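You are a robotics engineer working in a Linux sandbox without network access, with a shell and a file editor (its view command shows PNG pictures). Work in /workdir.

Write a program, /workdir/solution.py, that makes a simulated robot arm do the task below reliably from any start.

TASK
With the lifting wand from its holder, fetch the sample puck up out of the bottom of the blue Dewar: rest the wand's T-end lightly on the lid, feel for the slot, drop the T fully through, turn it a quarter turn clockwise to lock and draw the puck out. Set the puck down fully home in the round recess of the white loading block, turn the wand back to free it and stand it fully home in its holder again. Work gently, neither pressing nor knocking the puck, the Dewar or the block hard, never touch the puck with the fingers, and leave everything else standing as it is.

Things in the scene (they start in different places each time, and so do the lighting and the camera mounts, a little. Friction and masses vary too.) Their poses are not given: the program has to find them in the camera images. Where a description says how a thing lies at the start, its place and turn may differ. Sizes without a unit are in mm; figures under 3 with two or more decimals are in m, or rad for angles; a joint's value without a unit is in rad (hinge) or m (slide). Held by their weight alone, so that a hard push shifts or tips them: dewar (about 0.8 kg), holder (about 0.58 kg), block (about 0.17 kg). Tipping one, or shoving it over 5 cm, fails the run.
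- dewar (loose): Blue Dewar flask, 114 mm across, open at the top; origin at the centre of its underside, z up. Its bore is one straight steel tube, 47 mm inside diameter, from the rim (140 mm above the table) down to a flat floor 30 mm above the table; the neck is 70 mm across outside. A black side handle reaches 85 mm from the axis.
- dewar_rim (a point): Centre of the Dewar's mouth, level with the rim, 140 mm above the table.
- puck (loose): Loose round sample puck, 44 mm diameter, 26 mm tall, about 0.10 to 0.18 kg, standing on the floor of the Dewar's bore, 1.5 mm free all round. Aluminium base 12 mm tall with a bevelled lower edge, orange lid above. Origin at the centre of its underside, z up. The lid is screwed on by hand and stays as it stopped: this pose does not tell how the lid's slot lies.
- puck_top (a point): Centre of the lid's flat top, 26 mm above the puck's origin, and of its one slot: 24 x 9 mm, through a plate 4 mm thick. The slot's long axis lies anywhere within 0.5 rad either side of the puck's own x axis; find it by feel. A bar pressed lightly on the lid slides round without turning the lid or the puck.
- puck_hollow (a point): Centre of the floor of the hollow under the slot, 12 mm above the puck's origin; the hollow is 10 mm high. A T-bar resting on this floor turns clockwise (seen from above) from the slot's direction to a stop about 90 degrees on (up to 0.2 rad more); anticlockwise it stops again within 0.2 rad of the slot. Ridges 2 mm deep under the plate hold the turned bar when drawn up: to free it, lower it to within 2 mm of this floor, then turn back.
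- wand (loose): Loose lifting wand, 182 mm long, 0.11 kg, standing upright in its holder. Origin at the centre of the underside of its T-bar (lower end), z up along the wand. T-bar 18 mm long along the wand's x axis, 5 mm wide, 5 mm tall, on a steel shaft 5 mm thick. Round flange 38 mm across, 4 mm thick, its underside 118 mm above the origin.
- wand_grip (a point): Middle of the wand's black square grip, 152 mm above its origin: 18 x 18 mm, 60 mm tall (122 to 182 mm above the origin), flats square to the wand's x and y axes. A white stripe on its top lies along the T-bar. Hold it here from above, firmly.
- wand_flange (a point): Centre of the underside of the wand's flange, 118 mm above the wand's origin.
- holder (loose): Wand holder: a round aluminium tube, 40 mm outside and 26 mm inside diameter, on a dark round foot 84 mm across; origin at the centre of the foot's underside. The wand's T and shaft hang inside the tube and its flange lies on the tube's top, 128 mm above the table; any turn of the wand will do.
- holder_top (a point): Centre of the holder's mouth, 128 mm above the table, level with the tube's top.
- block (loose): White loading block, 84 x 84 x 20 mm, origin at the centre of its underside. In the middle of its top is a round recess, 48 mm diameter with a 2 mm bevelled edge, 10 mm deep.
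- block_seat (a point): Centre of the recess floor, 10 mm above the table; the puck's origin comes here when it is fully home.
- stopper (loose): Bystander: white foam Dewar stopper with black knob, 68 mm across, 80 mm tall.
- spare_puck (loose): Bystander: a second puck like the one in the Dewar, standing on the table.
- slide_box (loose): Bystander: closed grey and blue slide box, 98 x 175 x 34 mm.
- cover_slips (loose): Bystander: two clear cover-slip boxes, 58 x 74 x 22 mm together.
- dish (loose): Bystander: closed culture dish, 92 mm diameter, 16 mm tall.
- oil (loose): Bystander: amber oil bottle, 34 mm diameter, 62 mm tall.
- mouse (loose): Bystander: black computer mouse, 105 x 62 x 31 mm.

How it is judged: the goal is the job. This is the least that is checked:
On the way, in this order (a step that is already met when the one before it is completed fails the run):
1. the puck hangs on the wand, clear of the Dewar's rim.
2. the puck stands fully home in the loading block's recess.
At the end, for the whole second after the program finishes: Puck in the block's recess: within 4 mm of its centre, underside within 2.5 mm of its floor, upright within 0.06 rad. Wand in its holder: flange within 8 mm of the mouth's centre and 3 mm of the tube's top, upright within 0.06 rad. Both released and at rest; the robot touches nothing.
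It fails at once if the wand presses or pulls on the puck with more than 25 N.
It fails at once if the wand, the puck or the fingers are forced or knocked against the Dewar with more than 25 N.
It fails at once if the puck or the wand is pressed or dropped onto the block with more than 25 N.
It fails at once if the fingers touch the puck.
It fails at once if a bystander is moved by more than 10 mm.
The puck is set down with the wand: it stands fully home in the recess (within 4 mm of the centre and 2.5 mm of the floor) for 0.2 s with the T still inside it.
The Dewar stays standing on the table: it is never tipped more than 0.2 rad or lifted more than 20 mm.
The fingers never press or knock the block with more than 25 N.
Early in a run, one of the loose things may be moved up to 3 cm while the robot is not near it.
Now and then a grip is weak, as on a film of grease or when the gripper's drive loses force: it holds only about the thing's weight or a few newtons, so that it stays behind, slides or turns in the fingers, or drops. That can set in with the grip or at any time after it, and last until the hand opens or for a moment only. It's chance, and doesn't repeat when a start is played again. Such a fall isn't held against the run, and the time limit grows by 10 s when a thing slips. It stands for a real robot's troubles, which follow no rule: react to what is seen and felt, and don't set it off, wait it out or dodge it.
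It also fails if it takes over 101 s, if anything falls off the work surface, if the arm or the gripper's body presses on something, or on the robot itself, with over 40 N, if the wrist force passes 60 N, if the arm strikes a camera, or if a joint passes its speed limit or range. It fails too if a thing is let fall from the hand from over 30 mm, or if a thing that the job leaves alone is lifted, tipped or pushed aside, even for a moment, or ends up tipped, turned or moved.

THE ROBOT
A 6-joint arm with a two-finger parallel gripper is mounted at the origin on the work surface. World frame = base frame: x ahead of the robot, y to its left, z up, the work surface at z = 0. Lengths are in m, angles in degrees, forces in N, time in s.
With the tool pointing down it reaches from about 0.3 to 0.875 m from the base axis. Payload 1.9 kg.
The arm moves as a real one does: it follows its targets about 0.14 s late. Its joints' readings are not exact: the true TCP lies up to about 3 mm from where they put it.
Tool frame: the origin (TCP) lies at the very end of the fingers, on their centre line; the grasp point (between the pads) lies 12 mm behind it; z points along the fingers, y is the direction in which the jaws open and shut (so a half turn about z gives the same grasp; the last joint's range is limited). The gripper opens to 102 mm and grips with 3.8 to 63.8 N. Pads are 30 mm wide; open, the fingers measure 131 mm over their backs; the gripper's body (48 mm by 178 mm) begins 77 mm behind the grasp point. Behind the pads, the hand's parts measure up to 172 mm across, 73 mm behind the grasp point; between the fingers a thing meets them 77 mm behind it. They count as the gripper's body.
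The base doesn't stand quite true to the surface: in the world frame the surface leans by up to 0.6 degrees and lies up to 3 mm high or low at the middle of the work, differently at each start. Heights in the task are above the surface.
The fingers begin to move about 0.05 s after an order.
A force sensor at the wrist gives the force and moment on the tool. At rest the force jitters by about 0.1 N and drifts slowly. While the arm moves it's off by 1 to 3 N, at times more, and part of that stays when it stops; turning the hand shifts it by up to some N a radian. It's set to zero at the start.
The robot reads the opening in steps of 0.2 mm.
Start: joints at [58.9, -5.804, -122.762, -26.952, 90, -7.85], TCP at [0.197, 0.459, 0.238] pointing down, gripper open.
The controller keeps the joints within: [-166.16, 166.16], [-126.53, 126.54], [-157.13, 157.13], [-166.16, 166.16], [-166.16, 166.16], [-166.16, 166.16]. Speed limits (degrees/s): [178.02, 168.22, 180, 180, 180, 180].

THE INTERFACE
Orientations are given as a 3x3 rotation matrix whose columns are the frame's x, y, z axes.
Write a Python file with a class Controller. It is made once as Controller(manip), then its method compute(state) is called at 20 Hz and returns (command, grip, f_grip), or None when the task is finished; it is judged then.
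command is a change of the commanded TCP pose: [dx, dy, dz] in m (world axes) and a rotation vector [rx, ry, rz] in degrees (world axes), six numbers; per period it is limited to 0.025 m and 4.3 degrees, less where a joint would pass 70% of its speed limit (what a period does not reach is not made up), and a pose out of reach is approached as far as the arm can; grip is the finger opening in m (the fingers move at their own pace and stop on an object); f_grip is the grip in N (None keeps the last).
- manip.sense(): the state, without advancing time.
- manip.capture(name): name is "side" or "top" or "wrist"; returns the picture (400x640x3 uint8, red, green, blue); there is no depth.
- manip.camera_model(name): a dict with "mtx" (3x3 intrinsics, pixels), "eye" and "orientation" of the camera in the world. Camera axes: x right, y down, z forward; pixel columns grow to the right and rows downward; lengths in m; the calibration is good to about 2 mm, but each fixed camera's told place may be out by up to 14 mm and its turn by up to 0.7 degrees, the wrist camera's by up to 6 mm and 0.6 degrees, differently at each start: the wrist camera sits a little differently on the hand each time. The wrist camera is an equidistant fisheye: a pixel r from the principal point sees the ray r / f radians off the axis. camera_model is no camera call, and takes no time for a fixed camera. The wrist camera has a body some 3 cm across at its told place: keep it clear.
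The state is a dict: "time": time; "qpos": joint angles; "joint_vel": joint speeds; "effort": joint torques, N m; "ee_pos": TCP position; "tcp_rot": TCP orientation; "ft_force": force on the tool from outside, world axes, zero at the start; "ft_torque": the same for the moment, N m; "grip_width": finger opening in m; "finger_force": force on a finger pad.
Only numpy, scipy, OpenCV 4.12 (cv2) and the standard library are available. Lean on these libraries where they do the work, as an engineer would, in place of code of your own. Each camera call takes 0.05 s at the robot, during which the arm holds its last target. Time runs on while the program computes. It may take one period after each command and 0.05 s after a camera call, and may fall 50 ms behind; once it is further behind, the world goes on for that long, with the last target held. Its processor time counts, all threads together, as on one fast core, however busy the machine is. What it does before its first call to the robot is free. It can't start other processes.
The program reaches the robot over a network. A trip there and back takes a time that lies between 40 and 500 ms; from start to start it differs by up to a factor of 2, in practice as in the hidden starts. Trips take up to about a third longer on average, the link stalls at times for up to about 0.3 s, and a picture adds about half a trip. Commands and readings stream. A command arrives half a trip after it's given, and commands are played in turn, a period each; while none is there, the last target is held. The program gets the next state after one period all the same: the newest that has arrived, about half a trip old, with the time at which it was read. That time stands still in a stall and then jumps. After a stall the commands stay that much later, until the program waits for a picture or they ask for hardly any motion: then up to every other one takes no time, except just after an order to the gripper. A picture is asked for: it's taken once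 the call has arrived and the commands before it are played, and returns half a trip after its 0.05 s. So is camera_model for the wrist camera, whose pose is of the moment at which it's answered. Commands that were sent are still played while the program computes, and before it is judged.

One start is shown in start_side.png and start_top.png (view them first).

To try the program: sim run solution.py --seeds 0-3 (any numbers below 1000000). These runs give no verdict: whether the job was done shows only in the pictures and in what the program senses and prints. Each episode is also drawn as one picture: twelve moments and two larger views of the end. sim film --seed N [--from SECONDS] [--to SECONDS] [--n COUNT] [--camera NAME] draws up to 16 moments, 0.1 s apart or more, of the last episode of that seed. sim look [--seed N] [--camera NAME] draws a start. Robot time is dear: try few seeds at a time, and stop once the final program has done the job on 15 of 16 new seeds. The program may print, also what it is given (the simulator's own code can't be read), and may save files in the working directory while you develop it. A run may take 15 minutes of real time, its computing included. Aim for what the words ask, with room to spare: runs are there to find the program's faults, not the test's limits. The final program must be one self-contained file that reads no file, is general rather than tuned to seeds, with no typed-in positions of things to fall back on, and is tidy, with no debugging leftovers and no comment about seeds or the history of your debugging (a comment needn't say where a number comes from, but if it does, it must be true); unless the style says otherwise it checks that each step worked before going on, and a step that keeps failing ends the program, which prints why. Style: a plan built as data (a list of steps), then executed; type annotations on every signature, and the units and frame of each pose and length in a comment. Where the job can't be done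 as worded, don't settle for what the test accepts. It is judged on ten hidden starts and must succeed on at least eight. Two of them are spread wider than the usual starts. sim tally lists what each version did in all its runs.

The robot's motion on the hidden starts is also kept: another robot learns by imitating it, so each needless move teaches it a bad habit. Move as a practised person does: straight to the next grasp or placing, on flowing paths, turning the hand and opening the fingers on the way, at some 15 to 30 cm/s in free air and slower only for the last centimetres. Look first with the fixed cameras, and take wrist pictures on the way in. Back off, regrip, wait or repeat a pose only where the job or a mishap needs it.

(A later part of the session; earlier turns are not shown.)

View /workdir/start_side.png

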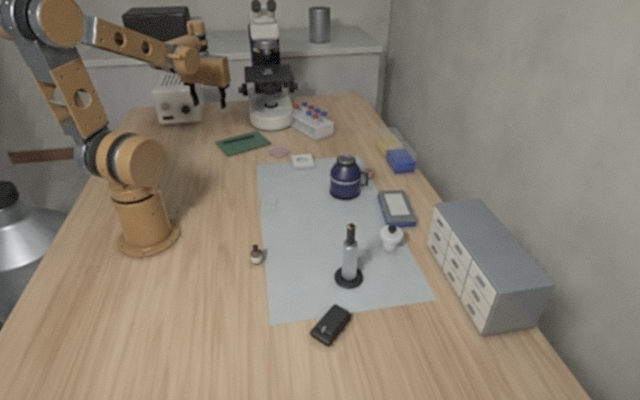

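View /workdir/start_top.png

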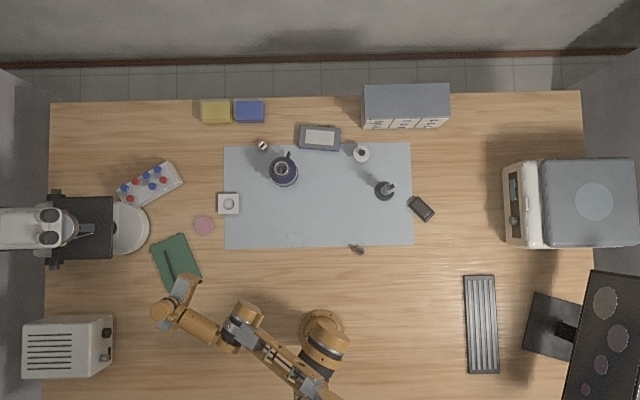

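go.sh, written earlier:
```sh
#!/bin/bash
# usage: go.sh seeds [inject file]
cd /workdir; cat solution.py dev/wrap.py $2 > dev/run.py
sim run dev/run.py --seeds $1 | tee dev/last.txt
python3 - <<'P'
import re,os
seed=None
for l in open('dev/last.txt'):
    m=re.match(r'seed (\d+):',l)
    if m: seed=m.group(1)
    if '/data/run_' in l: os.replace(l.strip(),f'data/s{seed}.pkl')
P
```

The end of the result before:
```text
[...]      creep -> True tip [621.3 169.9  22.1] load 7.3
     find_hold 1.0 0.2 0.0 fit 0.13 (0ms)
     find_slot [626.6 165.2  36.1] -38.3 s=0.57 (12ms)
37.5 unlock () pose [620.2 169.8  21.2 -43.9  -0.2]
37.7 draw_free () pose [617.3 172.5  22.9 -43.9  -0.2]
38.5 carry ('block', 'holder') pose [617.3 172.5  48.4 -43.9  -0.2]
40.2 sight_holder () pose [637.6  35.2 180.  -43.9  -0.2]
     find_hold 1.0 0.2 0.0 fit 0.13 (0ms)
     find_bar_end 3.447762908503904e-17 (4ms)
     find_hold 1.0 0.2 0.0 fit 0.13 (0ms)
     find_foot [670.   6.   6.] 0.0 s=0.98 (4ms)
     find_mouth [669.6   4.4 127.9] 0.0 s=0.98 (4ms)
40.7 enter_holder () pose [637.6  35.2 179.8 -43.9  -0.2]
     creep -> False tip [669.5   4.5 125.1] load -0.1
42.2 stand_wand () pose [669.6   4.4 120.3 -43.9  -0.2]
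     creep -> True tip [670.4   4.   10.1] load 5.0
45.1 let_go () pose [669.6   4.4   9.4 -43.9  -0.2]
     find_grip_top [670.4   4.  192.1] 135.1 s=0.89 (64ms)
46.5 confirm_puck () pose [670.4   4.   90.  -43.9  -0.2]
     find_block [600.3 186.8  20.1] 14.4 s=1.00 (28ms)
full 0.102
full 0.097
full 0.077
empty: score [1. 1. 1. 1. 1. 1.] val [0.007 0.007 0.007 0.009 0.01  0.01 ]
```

```bash
cd /workdir && sed -i 's/np.median(redness) > 0.05)/np.median(redness) > 0.035)/' solution.py && awk 'length>104 {print NR": "$0}' solution.py; python3 - <<'E'
import ast,re
src=open('solution.py').read()
t=ast.parse(src); names=set()
for n in ast.walk(t):
    if isinstance(n,ast.FunctionDef):
        names.add(n.name)
        if n.returns is None or any(a.annotation is None and a.arg!='self' for a in n.args.args): print('anno',n.name)
    if isinstance(n,ast.Name) and isinstance(n.ctx,ast.Store): names.add(n.id)
    if isinstance(n,ast.Attribute) and isinstance(n.ctx,ast.Store): names.add(n.attr)
print([n for n in names if len(re.findall(r'\b'+n+r'\b',src))<2])
E
sed -n '/# -* the steps/,$p' solution.py
```

```text
['compute']
    # ------------------------------------------------------------ the steps

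    def survey(self) -> Action:
        """Find the things with the top camera and measure how the wrist camera is mounted."""
        self.unloaded = self.state["ft_force"][2]
        top = self.fixed_view("top")
        picture, model = self.manip.capture("wrist"), self.manip.camera_model("wrist")
        place, axes = self.manip.sense()["ee_pos"], self.manip.sense()["tcp_rot"]
        self.mtx = model["mtx"]
        eye, turn, score = calibrate_mount(View.of(
            picture, self.mtx, axes.T @ (model["eye"] - place), axes.T @ model["orientation"], True))
        if score < 0.6:
            yield
            raise Setback("the hand's outline is not seen")
        self.mount = (eye, turn)
        for name, (best, spare) in survey_table(top).items():
            self.places[name], self.spares[name] = best, spare

    def not_seen(self, thing: str) -> Setback:
        """Switch to the top camera's other choice for a thing that is not where it was expected."""
        self.places[thing], self.spares[thing] = self.spares[thing], self.places[thing]
        return Setback(f"the {thing} is not seen")

    def take_wand(self, thing: str, tip_z: float) -> Action:
        """Grasp the wand that stands in `thing`, with the T-bar along the tool's x axis."""
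        first = not self.felt
        self.holding, self.jaws = False, JAWS_OPEN
        self.set_hold(Hold())
        base = self.places[thing] + tip_z * UP
        yaw = bearing(base) if first else self.pose[3]
        above = self.upright(base + LOOK_ABOVE * UP - LOOK_BACK["wand"] * heading(yaw), yaw)
        yield from self.ascend(above, tip_z + TOP_AT - Hold().tip()[2] + 0.02, FREE_SPEED)
        view = yield from self.look()
        if thing == "holder":
            foot = find_foot(view, base)
            if foot.score < 0.45:
                raise self.not_seen(thing)
            error = at_height(foot.place - base, 0.0)
            self.places[thing] = at_height(foot.place, self.places[thing][2])
            if first and np.linalg.norm(error) < 0.03:  # the top camera is out by as much for the rest
                self.places["dewar"] = self.places["dewar"] + 0.8 * error
                self.places["block"] = self.places["block"] + 0.8 * error
            top = find_grip_top(view, at_height(foot.place, tip_z + TOP_AT), 0.012)
            base = at_height(top.place, tip_z)
        else:
            top = find_grip_top(view, base + TOP_AT * UP, 0.045)
        if top.score < 0.5:
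            raise Setback("the wand's grip is not seen")
        if thing == "holder":
            yaw = self.nearest_yaw(top.angle, base, 0.0, 0.0)
        else:
            yaw += wrap(top.angle - yaw, 180)
        lean = np.degrees(np.arcsin((top.place - base) @ heading(yaw) / TOP_AT))
        self.jaws = min(JAWS_OPEN + 2 * abs((top.place - base) @ heading(yaw + 90)), JAWS_WIDE)
        yield from self.descend(np.r_[base, yaw, -lean], tip_z + 0.05)
        yield from self.wait(0.1)
        view = yield from self.close_jaws()
        self.set_hold(find_hold(view, self.hold, np.inf, None))
        if not stripe_ahead(view, self.hold):
            raise WandLost("the wand is gripped with its T-bar across the jaws")
        self.unsure = thing != "holder"
        if thing == "holder":
            self.felt[thing] = self.tip() - tip_z * UP

    def carry(self, source: str, thing: str) -> Action:
        """Draw the wand up out of `source` and take it to where the wrist camera sees `thing` well.

        If the grip goes weak while the tip is still inside, the wand is set back and gripped anew.
        """
        place, start = self.places[thing], self.pose[:3].copy()
        yaw = LAND_TURN if thing == "dewar" else self.pose[3]
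        room = LOCK_TURN if thing == "block" else 0.0
        middle = neutral_yaw(place)
        yaw = float(np.clip(yaw, middle - WRIST_RANGE + 5, middle + WRIST_RANGE - room - 5))
        clear = RIM_Z + (0.025 if thing == "block" else 0.0)
        inside = start[2] < LID_Z and np.linalg.norm((start - self.places[source])[:2]) < 0.01

        def must_set_back() -> bool:
            return source != "block" and inside and self.weak and self.pose[2] < MOUTH_Z - 0.01

        for _ in range(MAX_TRIES):
            goal = self.upright(at_height(place, CARRY_Z) - LOOK_BACK[thing] * heading(yaw), yaw)
            if (yield from self.ascend(goal, clear, BORE_SPEED, must_set_back)):
                return
            if self.pose[2] > start[2] + 0.001:
                self.track_wand((yield from self.look()))
                yield from self.go(self.just_above(start, 0.008), BORE_SPEED)
                yield from self.touch_down(start[2], 0.008, 2.4)
            yield from self.regrip()
        raise Setback("the grip stays weak")

    def sight_dewar(self) -> Action:
        view = yield from self.look()
        self.sight_tip(view)
        expected = self.surface(self.places["dewar"])
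        rim = find_rim(view, expected + RIM_Z * UP, SEARCH)
        if rim.score < 0.5:
            raise self.not_seen("dewar")
        self.places["dewar"] = rim.place - RIM_Z * UP
        lid = self.places["dewar"] + LID_Z * UP
        self.slot = find_slot(view, lid, 0.004, np.arange(0, 180, 7.5))
        if self.slot.score < 0.55:
            if np.linalg.norm(self.places["dewar"] - expected) > 0.005:
                raise Setback("the lid is hidden by the rim")
            self.slot = Found(lid, 0.0, 0.0)

    def rest_on_lid(self) -> Action:
        place = self.slot.place
        if self.slot.score:
            angle = self.nearest_yaw(self.slot.angle, place, LOCK_TURN, LAND_TURN)
            self.slot = self.slot._replace(angle=angle)
            yaw = angle + LAND_TURN
        else:
            yaw = neutral_yaw(place) + WRIST_RANGE - 15
        margin = 0.009
        yield from self.descend(self.upright(place + margin * UP, yaw), RIM_Z + 0.005)
        view = yield from self.touch_down(place[2], margin, 1.2)
        # From close by, the rim shows how far the arm's readings have strayed on the way down.
        expected = at_height(self.places["dewar"], self.tip()[2] + RIM_Z - LID_Z)
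        rim = find_rim(view, expected, 0.003, heading(yaw))
        stray = np.clip(rim.place - expected, -0.002, 0.002) if rim.score > 0.6 else ORIGIN
        self.slot = self.slot._replace(place=place + stray)

    def feel_for_slot(self) -> Action:
        """Turn the resting T-bar clockwise until it sinks in; failing that, slide it about."""
        centre, first, lid = self.slot.place[:2], self.pose[3], self.tip()[2]
        seen = self.slot.score > 0
        span = LAND_TURN + 10 if seen else 190.0
        path = [(centre, first - a) for a in np.arange(0, span, FEEL_SPEED * PERIOD)]
        if seen:
            path += [(centre, yaw) for yaw in np.linspace(first - span, self.slot.angle, 7)]
            path += search_path(centre, self.slot.angle)
        felt = yield from self.feel(path)
        if felt is None:
            raise Setback("the slot is not felt")
        felt -= 7  # the bar sinks in before it is quite in line
        angle = self.slot.angle if seen and abs(felt - self.slot.angle) < 20 else felt
        self.slot = Found(at_height(centre, lid), angle, 1.0)

    def drop_through(self) -> Action:
        floor = at_height(self.pose, self.slot.place[2] - HOLLOW_DEPTH)
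        yield from self.go(self.upright(floor + 0.002 * UP, self.slot.angle), 0.025)
        view = yield from self.touch_down(floor[2], 0.0025, 1.2)
        if self.unsure:  # the tip is now where the slot was seen
            self.correct_tip(view, (self.slot.place - floor) @ heading(self.pose[3]))
        self.places["dewar"] = self.felt["dewar"] = self.tip() - (LID_Z - HOLLOW_DEPTH) * UP

    def turn_bar(self, place: Array, yaw: float) -> Action:
        """Turn the T-bar in the hollow, with its weight just off the floor."""
        lift = 0.0005 + max(self.load(), 0.0) / STIFFNESS
        goal = self.upright(at_height(place, self.pose[2] + lift), yaw)
        yield from self.move(*self.split(goal, BORE_SPEED))
        for _ in range(15):
            if abs(wrap(bearing(self.state["tcp_rot"][:, 0]) - yaw, 360)) < 4:
                return
            yield from self.tick()
        raise Setback("the wand did not turn all the way")

    def lock(self) -> Action:
        yield from self.turn_bar(self.pose[:3], self.slot.angle - LOCK_TURN)

    def sight_block(self) -> Action:
        view = yield from self.look()
        slot = find_slot(view, self.hanging_lid(), 0.024, self.pose[3] + np.arange(0, 120, 7.5))
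        coloured = orange(view, slot.place).mean() > PUCK_ORANGE
        if slot.score < (0.45 if coloured else 0.8):
            if coloured and "block" in self.felt:
                return  # the puck hangs askew by an end of the bar: it goes back where it stood
            raise Setback("no puck hangs on the wand", "carry the wand to the Dewar")
        self.track_wand(view, slot.place)
        slot = find_slot(view, self.hanging_lid(), 0.012, [slot.angle])
        across = (slot.place - self.tip()) @ heading(self.pose[3])
        if self.unsure or abs(across) > 0.0025:  # the shaft has little play across the slot
            self.correct_tip(view, across)
        slot = find_slot(view, self.hanging_lid(), 0.005, [slot.angle])
        self.puck_offset = at_height(slot.place - self.tip(), 0.0)
        block = find_block(view, self.surface(self.places["block"]) + BLOCK_Z * UP, SEARCH)
        if block.score < 0.45:
            raise self.not_seen("block")
        self.places["block"] = block.place - BLOCK_Z * UP
        self.slot = slot._replace(place=block.place)

    def seat_puck(self) -> Action:
        """Lower the puck into the recess until the T-bar rests on the floor of its hollow."""
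        block = self.places["block"]
        goal, margin = block + SEATED_TIP_Z * UP - self.puck_offset, 0.014
        yield from self.descend(self.just_above(goal, margin), RIM_Z + 0.02)
        view = yield from self.touch_down(goal[2], margin, 2.4)
        lid = self.tip() + HOLLOW_DEPTH * UP
        slot = find_slot(view, lid, 0.006, self.slot.angle + np.arange(-18, 19, 6))
        if slot.score > 0.8:
            self.slot = slot
        high, aside = self.tip()[2] - goal[2], np.linalg.norm((self.slot.place - block)[:2])
        if high > 0.008 or (high > 0.004 and aside > 0.003):
            raise Setback("the puck stands on the edge of the recess")
        self.places["block"] = self.felt["block"] = at_height(block, self.tip()[2] - SEATED_TIP_Z)

    def unlock(self) -> Action:
        if self.weak:
            yield from self.regrip()
        place = self.slot.place + self.nudge * heading(self.slot.angle)
        yield from self.turn_bar(place, self.slot.angle)
        if self.weak:
            yield from self.regrip()

    def draw_free(self) -> Action:
        """Raise the T-bar through the slot, weighing whether the puck comes along."""
        floor, free, raised = self.tip()[2], [self.load()], []
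        while self.tip()[2] < floor + 0.018:
            self.pose[2] += 0.03 * PERIOD
            yield from self.tick()
            (free if self.tip()[2] < floor + 0.004 else raised).append(self.load())
        empty = np.median(free[-6:])
        if self.unsure or np.mean(raised[-6:]) < empty - 0.4:
            for _ in range(12):  # weigh at rest
                yield from self.tick()
                raised.append(self.load())
            if np.mean(raised[-4:]) < empty - 0.65:
                # An end of the bar has caught: go straight back down and shift along the slot.
                self.slot = self.slot._replace(place=self.pose[:3].copy())
                self.puck_offset = at_height(self.places["block"] - self.slot.place, 0.0)
                self.nudge = -self.nudge or -0.004
                raise Setback("the puck still hangs on the wand")

    def sight_holder(self) -> Action:
        view = yield from self.look()
        lid_colour = orange(view, self.hanging_lid())
        if lid_colour.mean() > PUCK_ORANGE:  # from further on, a puck on the table has shifted
            place = at_height(self.places["holder"], CARRY_Z)
            yield from self.go(self.upright(place), FREE_SPEED)
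            again = orange((yield from self.look()), self.hanging_lid())
            if np.mean(lid_colour & again) > PUCK_ORANGE:
                raise Setback("the puck still hangs on the wand", "carry the puck to the block")
        self.sight_tip(view)
        foot = find_foot(view, self.places["holder"])
        if foot.score < 0.45:
            raise Setback("the holder is not seen")
        self.places["holder"] = self.surface(foot.place)
        mouth = find_mouth(view, self.places["holder"] + MOUTH_Z * UP)
        if mouth.score < 0.5:
            raise Setback("the holder's mouth is not seen")
        self.places["holder"] = mouth.place - MOUTH_Z * UP

    def enter_holder(self) -> Action:
        """Ease the T-bar into the holder's mouth, feeling for it if the bar meets the tube's top."""
        mouth = self.places["holder"] + MOUTH_Z * UP
        yield from self.descend(self.upright(mouth + 0.004 * UP), mouth[2] + 0.008)
        if (yield from self.creep(-np.inf, mouth[2] - 0.007, 1.5)):
            if (yield from self.feel(search_path(self.pose[:2].copy(), self.pose[3]))) is None:
                raise Setback("the holder's mouth is not felt")
            self.places["holder"] = at_height(self.pose, self.places["holder"][2])

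    def stand_wand(self) -> Action:
        goal = self.places["holder"] + STOWED_TIP_Z * UP
        margin = 0.006
        yield from self.go(self.just_above(goal, margin), BORE_SPEED)
        if not (yield from self.creep(goal[2], goal[2] - margin - 0.002, 1.2)):
            self.track_wand(self.photograph(), self.tip())
        if abs(self.tip()[2] - goal[2]) > margin:
            raise Setback("the flange found no rest on the holder")

    def let_go(self) -> Action:
        """Open, lift the hand clear and see that the wand stays standing in the holder."""
        top = self.tip() + TOP_AT * UP
        yield from self.open_jaws(JAWS_OPEN)
        self.set_hold(Hold())
        yield from self.go(np.r_[top[:2], STOWED_TIP_Z + 0.08, self.pose[3:]], FREE_SPEED)
        found = find_grip_top((yield from self.look()), top, 0.02)
        if found.score < 0.5 or np.linalg.norm(found.place - top) > 0.008:
            raise WandLost("the wand does not stand upright in its holder")

    def confirm_puck(self) -> Action:
        """See with the top camera that the puck has stayed in the block."""
        yield
        view = self.fixed_view("top")
        block = find_block(view, self.places["block"] + BLOCK_Z * UP, 0.03)
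        if block.score < 0.6:
            print("The arm hides the block, so the puck's place is not confirmed.")
        elif not recess_filled(view, block.place):
            raise Setback("the block's recess is empty")
```

```bash
cd /workdir && python3 - <<'E'
import sys; sys.path.insert(0,'dev')
from ed import Ed
e=Ed()
for n,d in {'sight_dewar':"Measure the wand's tip, the Dewar's axis and, if it shows, the slot in the lid.",
 'rest_on_lid':"Lower the T-bar down the bore until it rests on the lid, turned out of line with the slot.",
 'drop_through':"Lower the T-bar through the slot until it rests on the floor of the hollow.",
 'lock':"Turn the T-bar clockwise to its stop.",
 'sight_block':"Check that the puck hangs on the wand, measure how it hangs, and find the block.",
 'unlock':"Turn the T-bar back into line with the slot, with a fresh grip if the old one is weak.",
 'sight_holder':"Check that the wand is bare, and measure its tip and the holder's mouth.",
 'stand_wand':"Lower the wand until its flange rests on the holder."}.items():
    e.rep(f'    def {n}(self) -> Action:\n',f'    def {n}(self) -> Action:\n        """{d}"""\n')
e.save()
E
awk 'length>104 {print NR": "$0}' solution.py; sim run solution.py --seeds 220-223 | grep -v drawn;  sim run solution.py --seeds 224-227 | grep -v drawn; python3 dev/ends.py 220 221 222 223 224 225 226 227
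```

View /workdir/dev/m.png

```text
seed 220: ran (38.46 s, 0.49 s of it while the program computed)
  peaks (forces smoothed over 0.04 s; joint_speed as a share of its limit): {'wrist_N': 7.73, 'joint_speed': 0.4}
  printed:
    Done at 36.9 s.
seed 221: ran (52.45 s, 0.53 s of it while the program computed)
  peaks (forces smoothed over 0.04 s; joint_speed as a share of its limit): {'wrist_N': 7.26, 'joint_speed': 0.45}
  printed:
    4.5 s, take the wand: the wand is gripped with its T-bar across the jaws
    32.0 s, draw the wand free: the puck still hangs on the wand
    36.8 s, draw the wand free: the puck still hangs on the wand
    Done at 50.9 s.
seed 222: ran (35.89 s, 0.49 s of it while the program computed)
  peaks (forces smoothed over 0.04 s; joint_speed as a share of its limit): {'wrist_N': 5.67, 'joint_speed': 0.4}
  printed:
    Done at 34.4 s.
seed 223: ran (36.75 s, 0.48 s of it while the program computed)
  peaks (forces smoothed over 0.04 s; joint_speed as a share of its limit): {'wrist_N': 5.68, 'joint_speed': 0.4}
  printed:
    Done at 35.3 s.
4 run
seed 224: ran (38.01 s, 0.47 s of it while the program computed)
  peaks (forces smoothed over 0.04 s; joint_speed as a share of its limit): {'wrist_N': 6.07, 'joint_speed': 0.4}
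  printed:
    Done at 36.5 s.
seed 225: ran (36.4 s, 0.47 s of it while the program computed)
  peaks (forces smoothed over 0.04 s; joint_speed as a share of its limit): {'wrist_N': 7.21, 'joint_speed': 0.4}
  printed:
    Done at 34.8 s.
seed 226: ran (38.7 s, 0.48 s of it while the program computed)
  peaks (forces smoothed over 0.04 s; joint_speed as a share of its limit): {'wrist_N': 7.24, 'joint_speed': 0.4}
  printed:
    Done at 37.1 s.
seed 227: ran (38.21 s, 0.48 s of it while the program computed)
  peaks (forces smoothed over 0.04 s; joint_speed as a share of its limit): {'wrist_N': 8.85, 'joint_speed': 0.43}
  printed:
    Done at 36.7 s.
4 run
```

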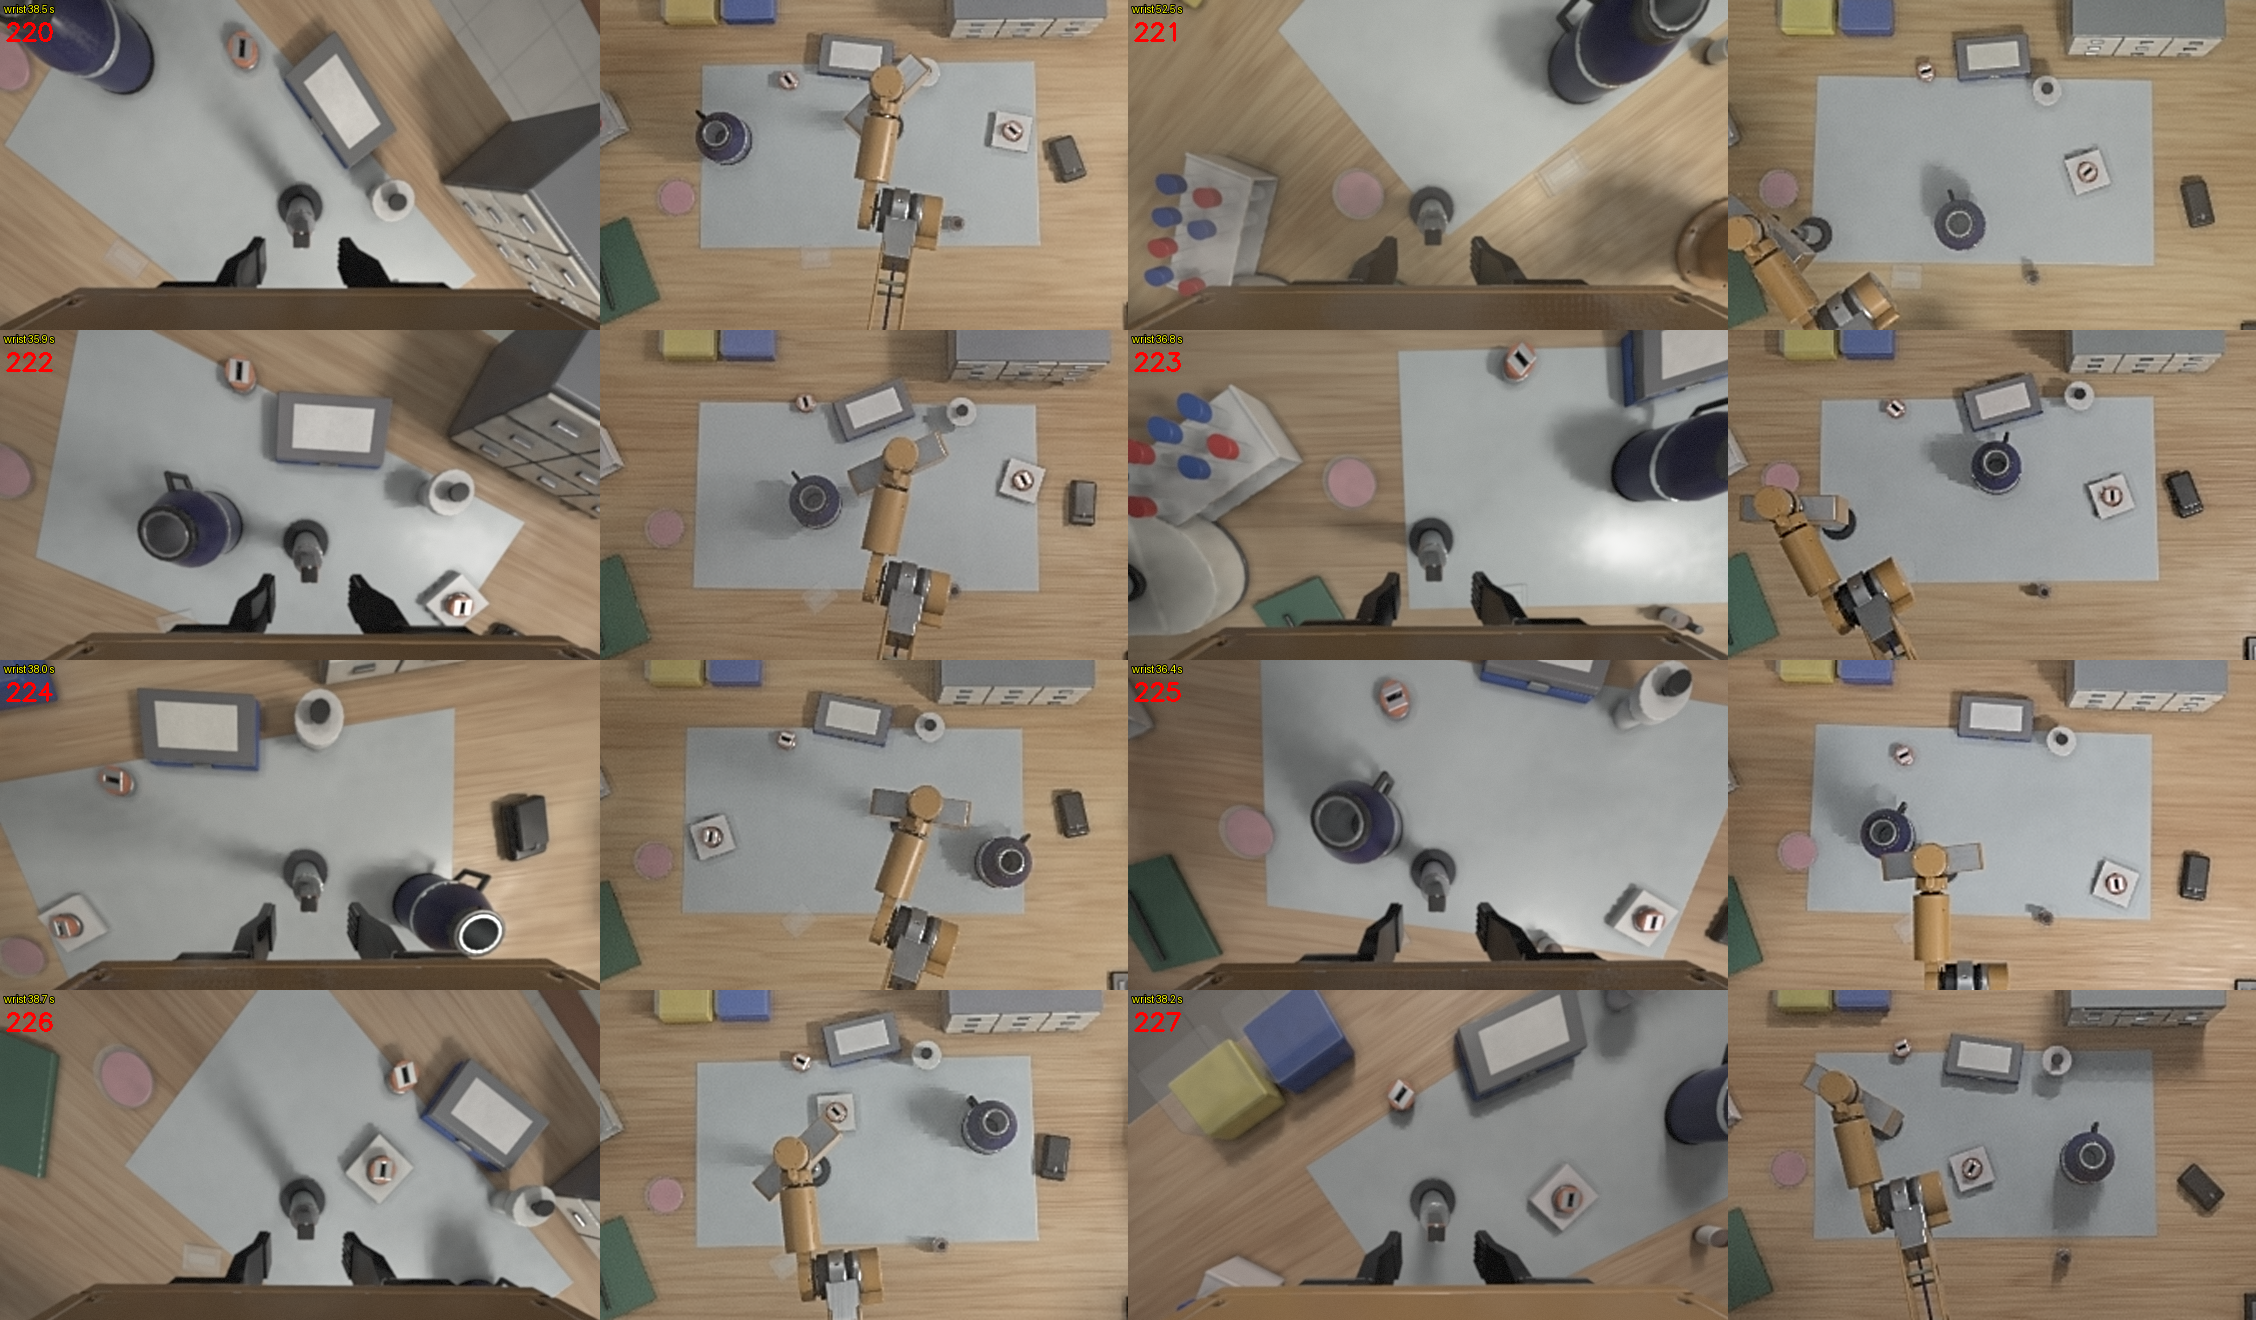

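```bash
cd /workdir && for t in 3.0 4.4 6.3 7.8 29.2 31.0 31.9 35.3 36.7 41.0; do sim film --seed 221 --from $t --to $t --n 1 --camera wrist >/dev/null; cp pics/$(ls -t pics | head -1) dev/g_$t.png; done; python3 - <<'E'
import cv2,numpy as np
I=[]
for t in '3.0 4.4 6.3 7.8 29.2 31.0 31.9 35.3 36.7 41.0'.split():
    im=cv2.imread(f'dev/g_{t}.png')[:,:600]
    k=2; c=im[int(75*k):int(155*k),int(120*k):int(185*k)]; c=cv2.resize(((c/255.)**.7*255).astype(np.uint8),(390,480),interpolation=cv2.INTER_CUBIC); cv2.putText(c,t,(3,20),0,.7,(0,0,255),2); I.append(c)
cv2.imwrite('dev/m2.png',np.vstack([np.hstack(I[:5]),np.hstack(I[5:])]))
E
dev/go.sh 221; python3 dev/txt.py 221 | cut -c1-110; python3 dev/pics.py 221
```

View /workdir/dev/m2.png

```text
seed 221: ran (39.63 s, 0.57 s of it while the program computed)
  peaks (forces smoothed over 0.04 s; joint_speed as a share of its limit): {'wrist_N': 6.54, 'joint_speed': 0.46}
  printed:
    Done at 38.0 s.
    /workdir/data/run_1799217532613769_-1847444.pkl
seed 221 drawn, picture: /workdir/pics/film_65_221.png
1 run
== 221
0.0 survey () pose [197.  458.8  97.9  66.7   0. ]
     calibrate_mount (array([-3.7,  0.2,  0.4]), 0.89) (13ms)
     survey_table {'dewar': array([428.,  56.]), 'block': array([ 564., -244.]), 'holder': array([404., 396.])
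0.0 take_wand ('holder', 0.01) pose [197.  458.8  97.9  66.7   0. ]
     find_foot [410. 392.   6.] 0.0 s=0.96 (0ms)
     find_grip_top [408.6 394.  192. ] 149.7 s=0.83 (48ms)
     find_hold 12.5 0.0 0.0 fit 0.03 (0ms)
4.5 carry ('holder', 'dewar') pose [408.6 394.   -2.5 -30.3   0. ]
7.4 sight_dewar () pose [380.2  28.3 180.   25.    0. ]
     find_hold 12.3 0.0 0.0 fit 0.04 (2ms)
     find_bar_end 0.0012000000000000376 (0ms)
     find_hold 12.8 0.5 0.0 fit 0.04 (4ms)
     find_rim [434.3  52.8 132.5] 0.0 s=0.95 (4ms)
     find_slot [433.5  53.1  48.5] 157.2 s=0.76 (24ms)
7.8 rest_on_lid () pose [381.4  28.8 179.8  25.    0. ]
     creep -> True tip [434.2  53.3  45. ] load 5.6
     find_hold 12.8 0.5 0.0 fit 0.03 (3ms)
     find_rim [435.1  52.8 129. ] 0.0 s=0.89 (4ms)
12.2 feel_for_slot () pose [433.5  53.1  44.7   2.2  -0.5]
     creep -> False tip [435.1  52.9  43.9] load 0.2
13.8 drop_through () pose [434.3  53.1  42.1 -24.4  -0.5]
     creep -> True tip [435.4  52.9  31.3] load 5.5
     find_hold 13.0 0.5 0.0 fit 0.03 (2ms)
15.8 lock () pose [434.3  53.1  30.9 -22.8  -0.5]
17.7 carry ('dewar', 'block') pose [ 434.3   53.1   32.2 -124.8   -0.5]
20.3 sight_block () pose [ 583.1 -226.7  180.  -124.8   -0.5]
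     find_slot [ 584.4 -225.1  190. ] -37.8 s=0.86 (28ms)
     find_hold 12.3 0.5 0.0 fit 0.09 (0ms)
     find_slot [ 584.4 -225.1  190. ] -38.1 s=0.87 (8ms)
     find_slot [ 584.4 -225.1  190. ] -38.1 s=0.87 (8ms)
     find_block [ 566.4 -238.8   12.2] 19.5 s=0.85 (44ms)
20.7 seat_puck () pose [ 583.1 -226.7  180.  -124.8   -0.5]
     creep -> True tip [ 565.4 -241.3   12.3] load 6.6
     find_hold 12.3 0.5 0.0 fit 0.09 (0ms)
     find_slot [ 565.7 -239.    26.3] -38.4 s=0.82 (15ms)
25.3 unlock () pose [ 564.5 -240.4   11.6 -124.8   -0.5]
27.0 draw_free () pose [ 565.7 -239.    13.1  -38.4   -0.5]
27.8 carry ('block', 'holder') pose [ 565.7 -239.    38.6  -38.4   -0.5]
31.5 sight_holder () pose [374.7 419.9 180.  -38.4  -0.5]
     find_hold 12.8 0.5 0.0 fit 0.03 (0ms)
     find_bar_end -0.0013999999999999692 (0ms)
     find_hold 12.5 -0.1 0.0 fit 0.03 (4ms)
     find_foot [408. 394.   6.] 0.0 s=0.96 (0ms)
     find_mouth [408.5 394.2 116.7] 0.0 s=1.00 (8ms)
31.9 enter_holder () pose [373.5 420.9 180.3 -38.4  -0.5]
     creep -> False tip [408.2 394.3 113.4] load 0.2
33.5 stand_wand () pose [408.5 394.2 109.  -38.4   0.1]
     creep -> True tip [409.3 394.5  -1.8] load 5.3
36.5 let_go () pose [408.5 394.2  -2.2 -38.4   0.1]
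     find_grip_top [409.2 394.2 180.2] 140.4 s=0.83 (60ms)
37.9 confirm_puck () pose [409.3 394.5  90.  -38.4   0.1]
     find_block [ 552.5 -239.1   10.3] 19.0 s=1.00 (31ms)
```

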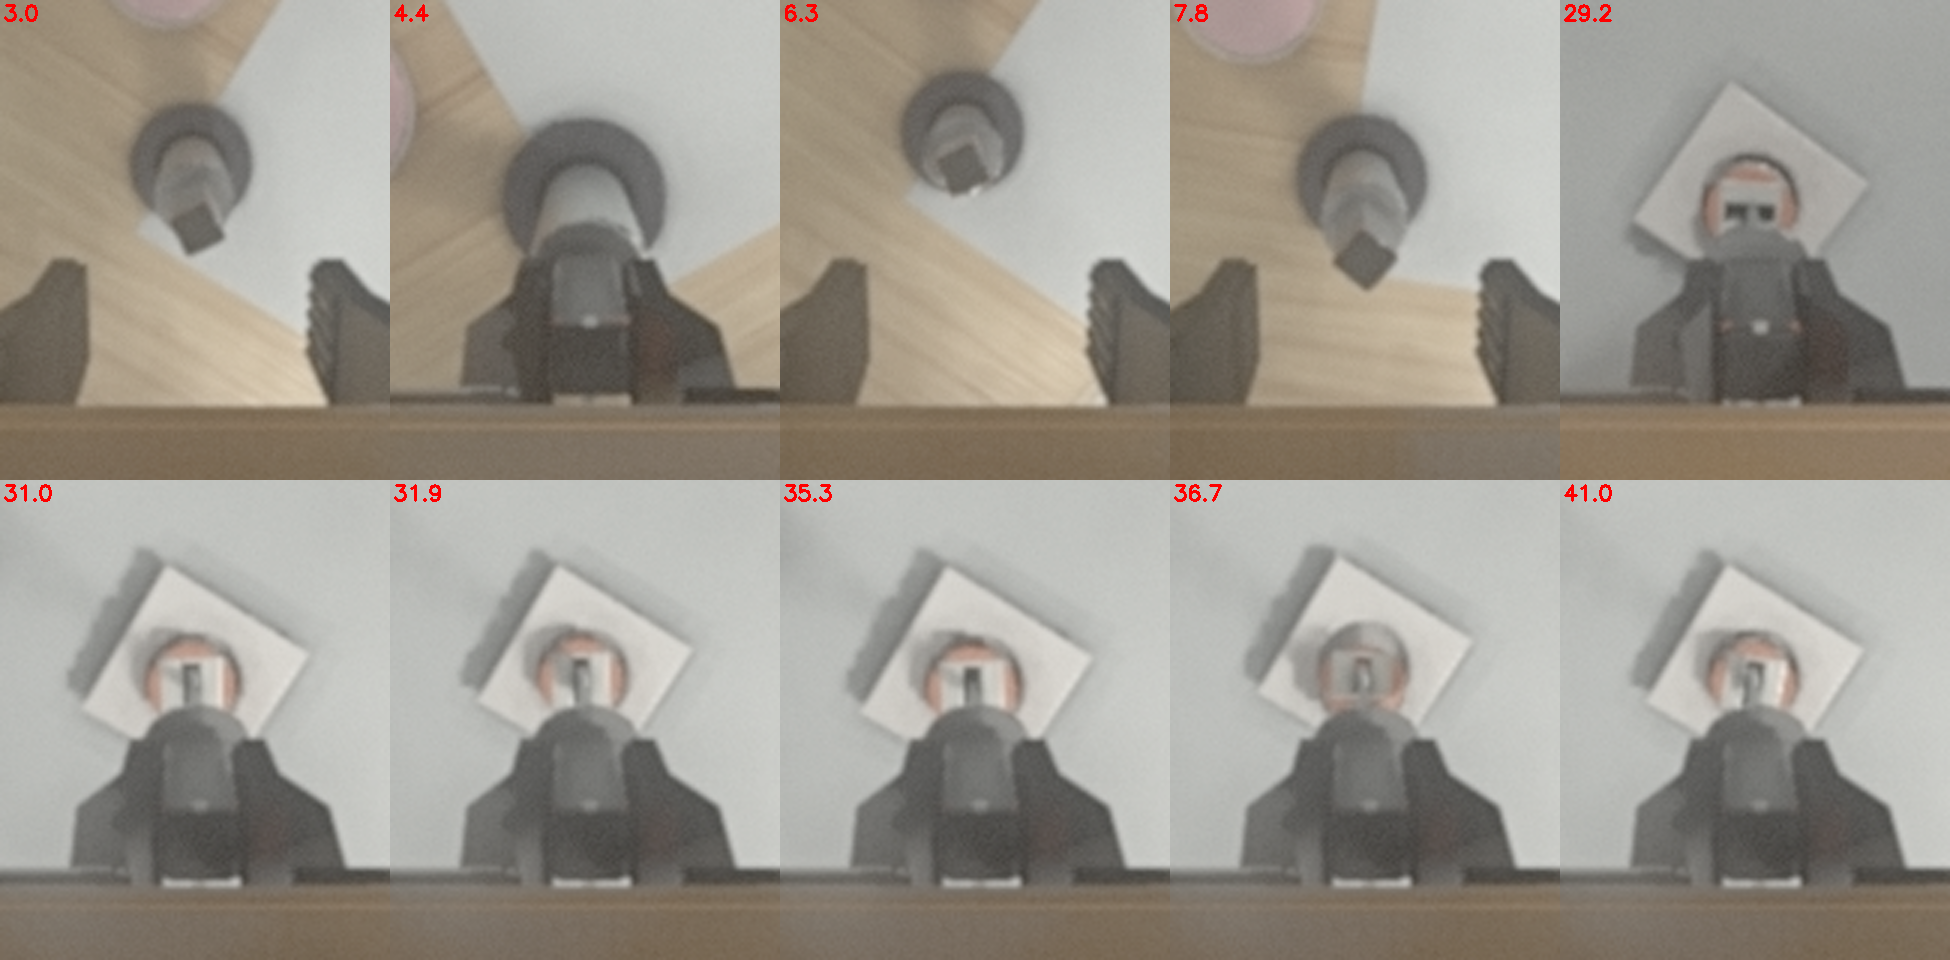

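```bash
cd /workdir && cat > dev/u6.py <<'E'
from t5 import *
I=[]
def over(v,im,h):
    k=5; o=cv2.resize(((im[190:300,275:385,::-1]/160.).clip(0,1)**.6*255).astype(np.uint8),None,fx=k,fy=k,interpolation=cv2.INTER_CUBIC)
    a=np.linspace(-1.2,1.2,14)
    P=np.vstack([h.point(.019*np.cos(a),.019*np.sin(a),.122),h.point(np.array([9,9,-9,-9,9,-9])*1e-3,np.array([9,-9,9,-9,0,0])*1e-3,.182),h.point(.009,np.array([-.009,.009]),BAND_AT)])
    for p in v.project(P): cv2.circle(o,tuple(np.rint((p-[275,190]+.5)*k).astype(int).tolist()),2,(0,255,0),-1)
    cv2.putText(o,'%.1f %.1f'%(h.slide*1e3,h.shift*1e3),(3,20),0,.7,(0,0,255),2); return o
for s,k in ((221,7),(201,7)):
    d=load(s); V={kk:v for kk,v,st in views(s)}; v=V[k]; print(v.eye*1e3)
    for shift in (0,.002,.004):
        h=find_hold(v,Hold(0,0,shift),np.inf,None); I.append(over(v,d['pics'][k][1],h))
tile(I,3)
E
python3 dev/u6.py; python3 - <<'E'
import sys; sys.path.insert(0,'dev')
from ld import *
import numpy as np
for s in (221,201,202,204):
    L=load(s)['log']; i=[k for k,l in enumerate(L) if l[3]=='draw_free']
    print(s,[(round((l[0]['ee_pos'][2]-L[i[0]][0]['ee_pos'][2])*1e3),round(float(l[0]['ft_force'][2]),1)) for l in L[i[0]-6:i[-1]+6]])
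E
```

View /workdir/dev/m.png

```text
[  64.4   -4.3 -170.4]
[  68.3   -4.4 -172.8]
221 [(0, -1.2), (0, -0.8), (0, -1.5), (0, -1.2), (0, -1.0), (0, -1.0), (0, -1.8), (0, -1.7), (0, -1.5), (0, -1.1), (0, -0.8), (0, -1.1), (1, -1.6), (2, -1.8), (4, -2.3), (6, -0.5), (8, -1.4), (10, -1.4), (12, -1.4), (13, -1.1), (15, -1.8), (16, -1.0), (18, -1.0), (19, -1.2), (21, -1.3), (22, -1.3), (24, -1.2), (25, -1.3)]
201 [(0, -1.0), (0, 0.3), (0, -0.9), (0, -0.1), (0, 0.2), (0, -0.9), (0, -0.2), (0, -1.2), (0, -0.6), (0, -1.0), (0, -1.1), (1, -1.5), (2, -2.1), (4, -0.4), (6, -0.3), (8, -0.7), (10, -0.7), (11, -1.1), (13, -0.6), (14, -0.3), (16, -0.7), (17, -0.3), (19, -0.9), (20, -1.1), (22, -1.6), (23, -1.6), (24, -1.0)]
202 [(0, -1.0), (0, -0.7), (0, -0.3), (0, -0.7), (0, -0.4), (0, -1.6), (0, -1.0), (0, -2.0), (0, -1.4), (0, -1.2), (1, -1.4), (1, -1.0), (2, -1.1), (4, -1.1), (6, -0.7), (8, -0.9), (10, -1.2), (11, -1.2), (13, -1.0), (14, -0.8), (16, -0.9), (17, -0.8), (18, -1.1), (20, -1.1), (21, -1.7), (23, -2.0), (24, -0.9)]
204 [(0, -0.9), (0, -1.3), (0, -1.7), (0, -1.7), (0, -0.8), (0, 0.1), (0, 0.2), (0, 0.1), (0, -0.5), (0, -0.7), (0, -1.2), (1, -1.0), (2, -1.8), (4, -1.9), (6, -1.1), (8, -0.7), (10, -0.2), (11, -0.1), (13, -0.7), (14, -1.1), (16, -0.8), (17, -1.1), (19, -2.1), (20, -1.0), (22, -1.1), (23, -0.7), (25, -1.4)]
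```

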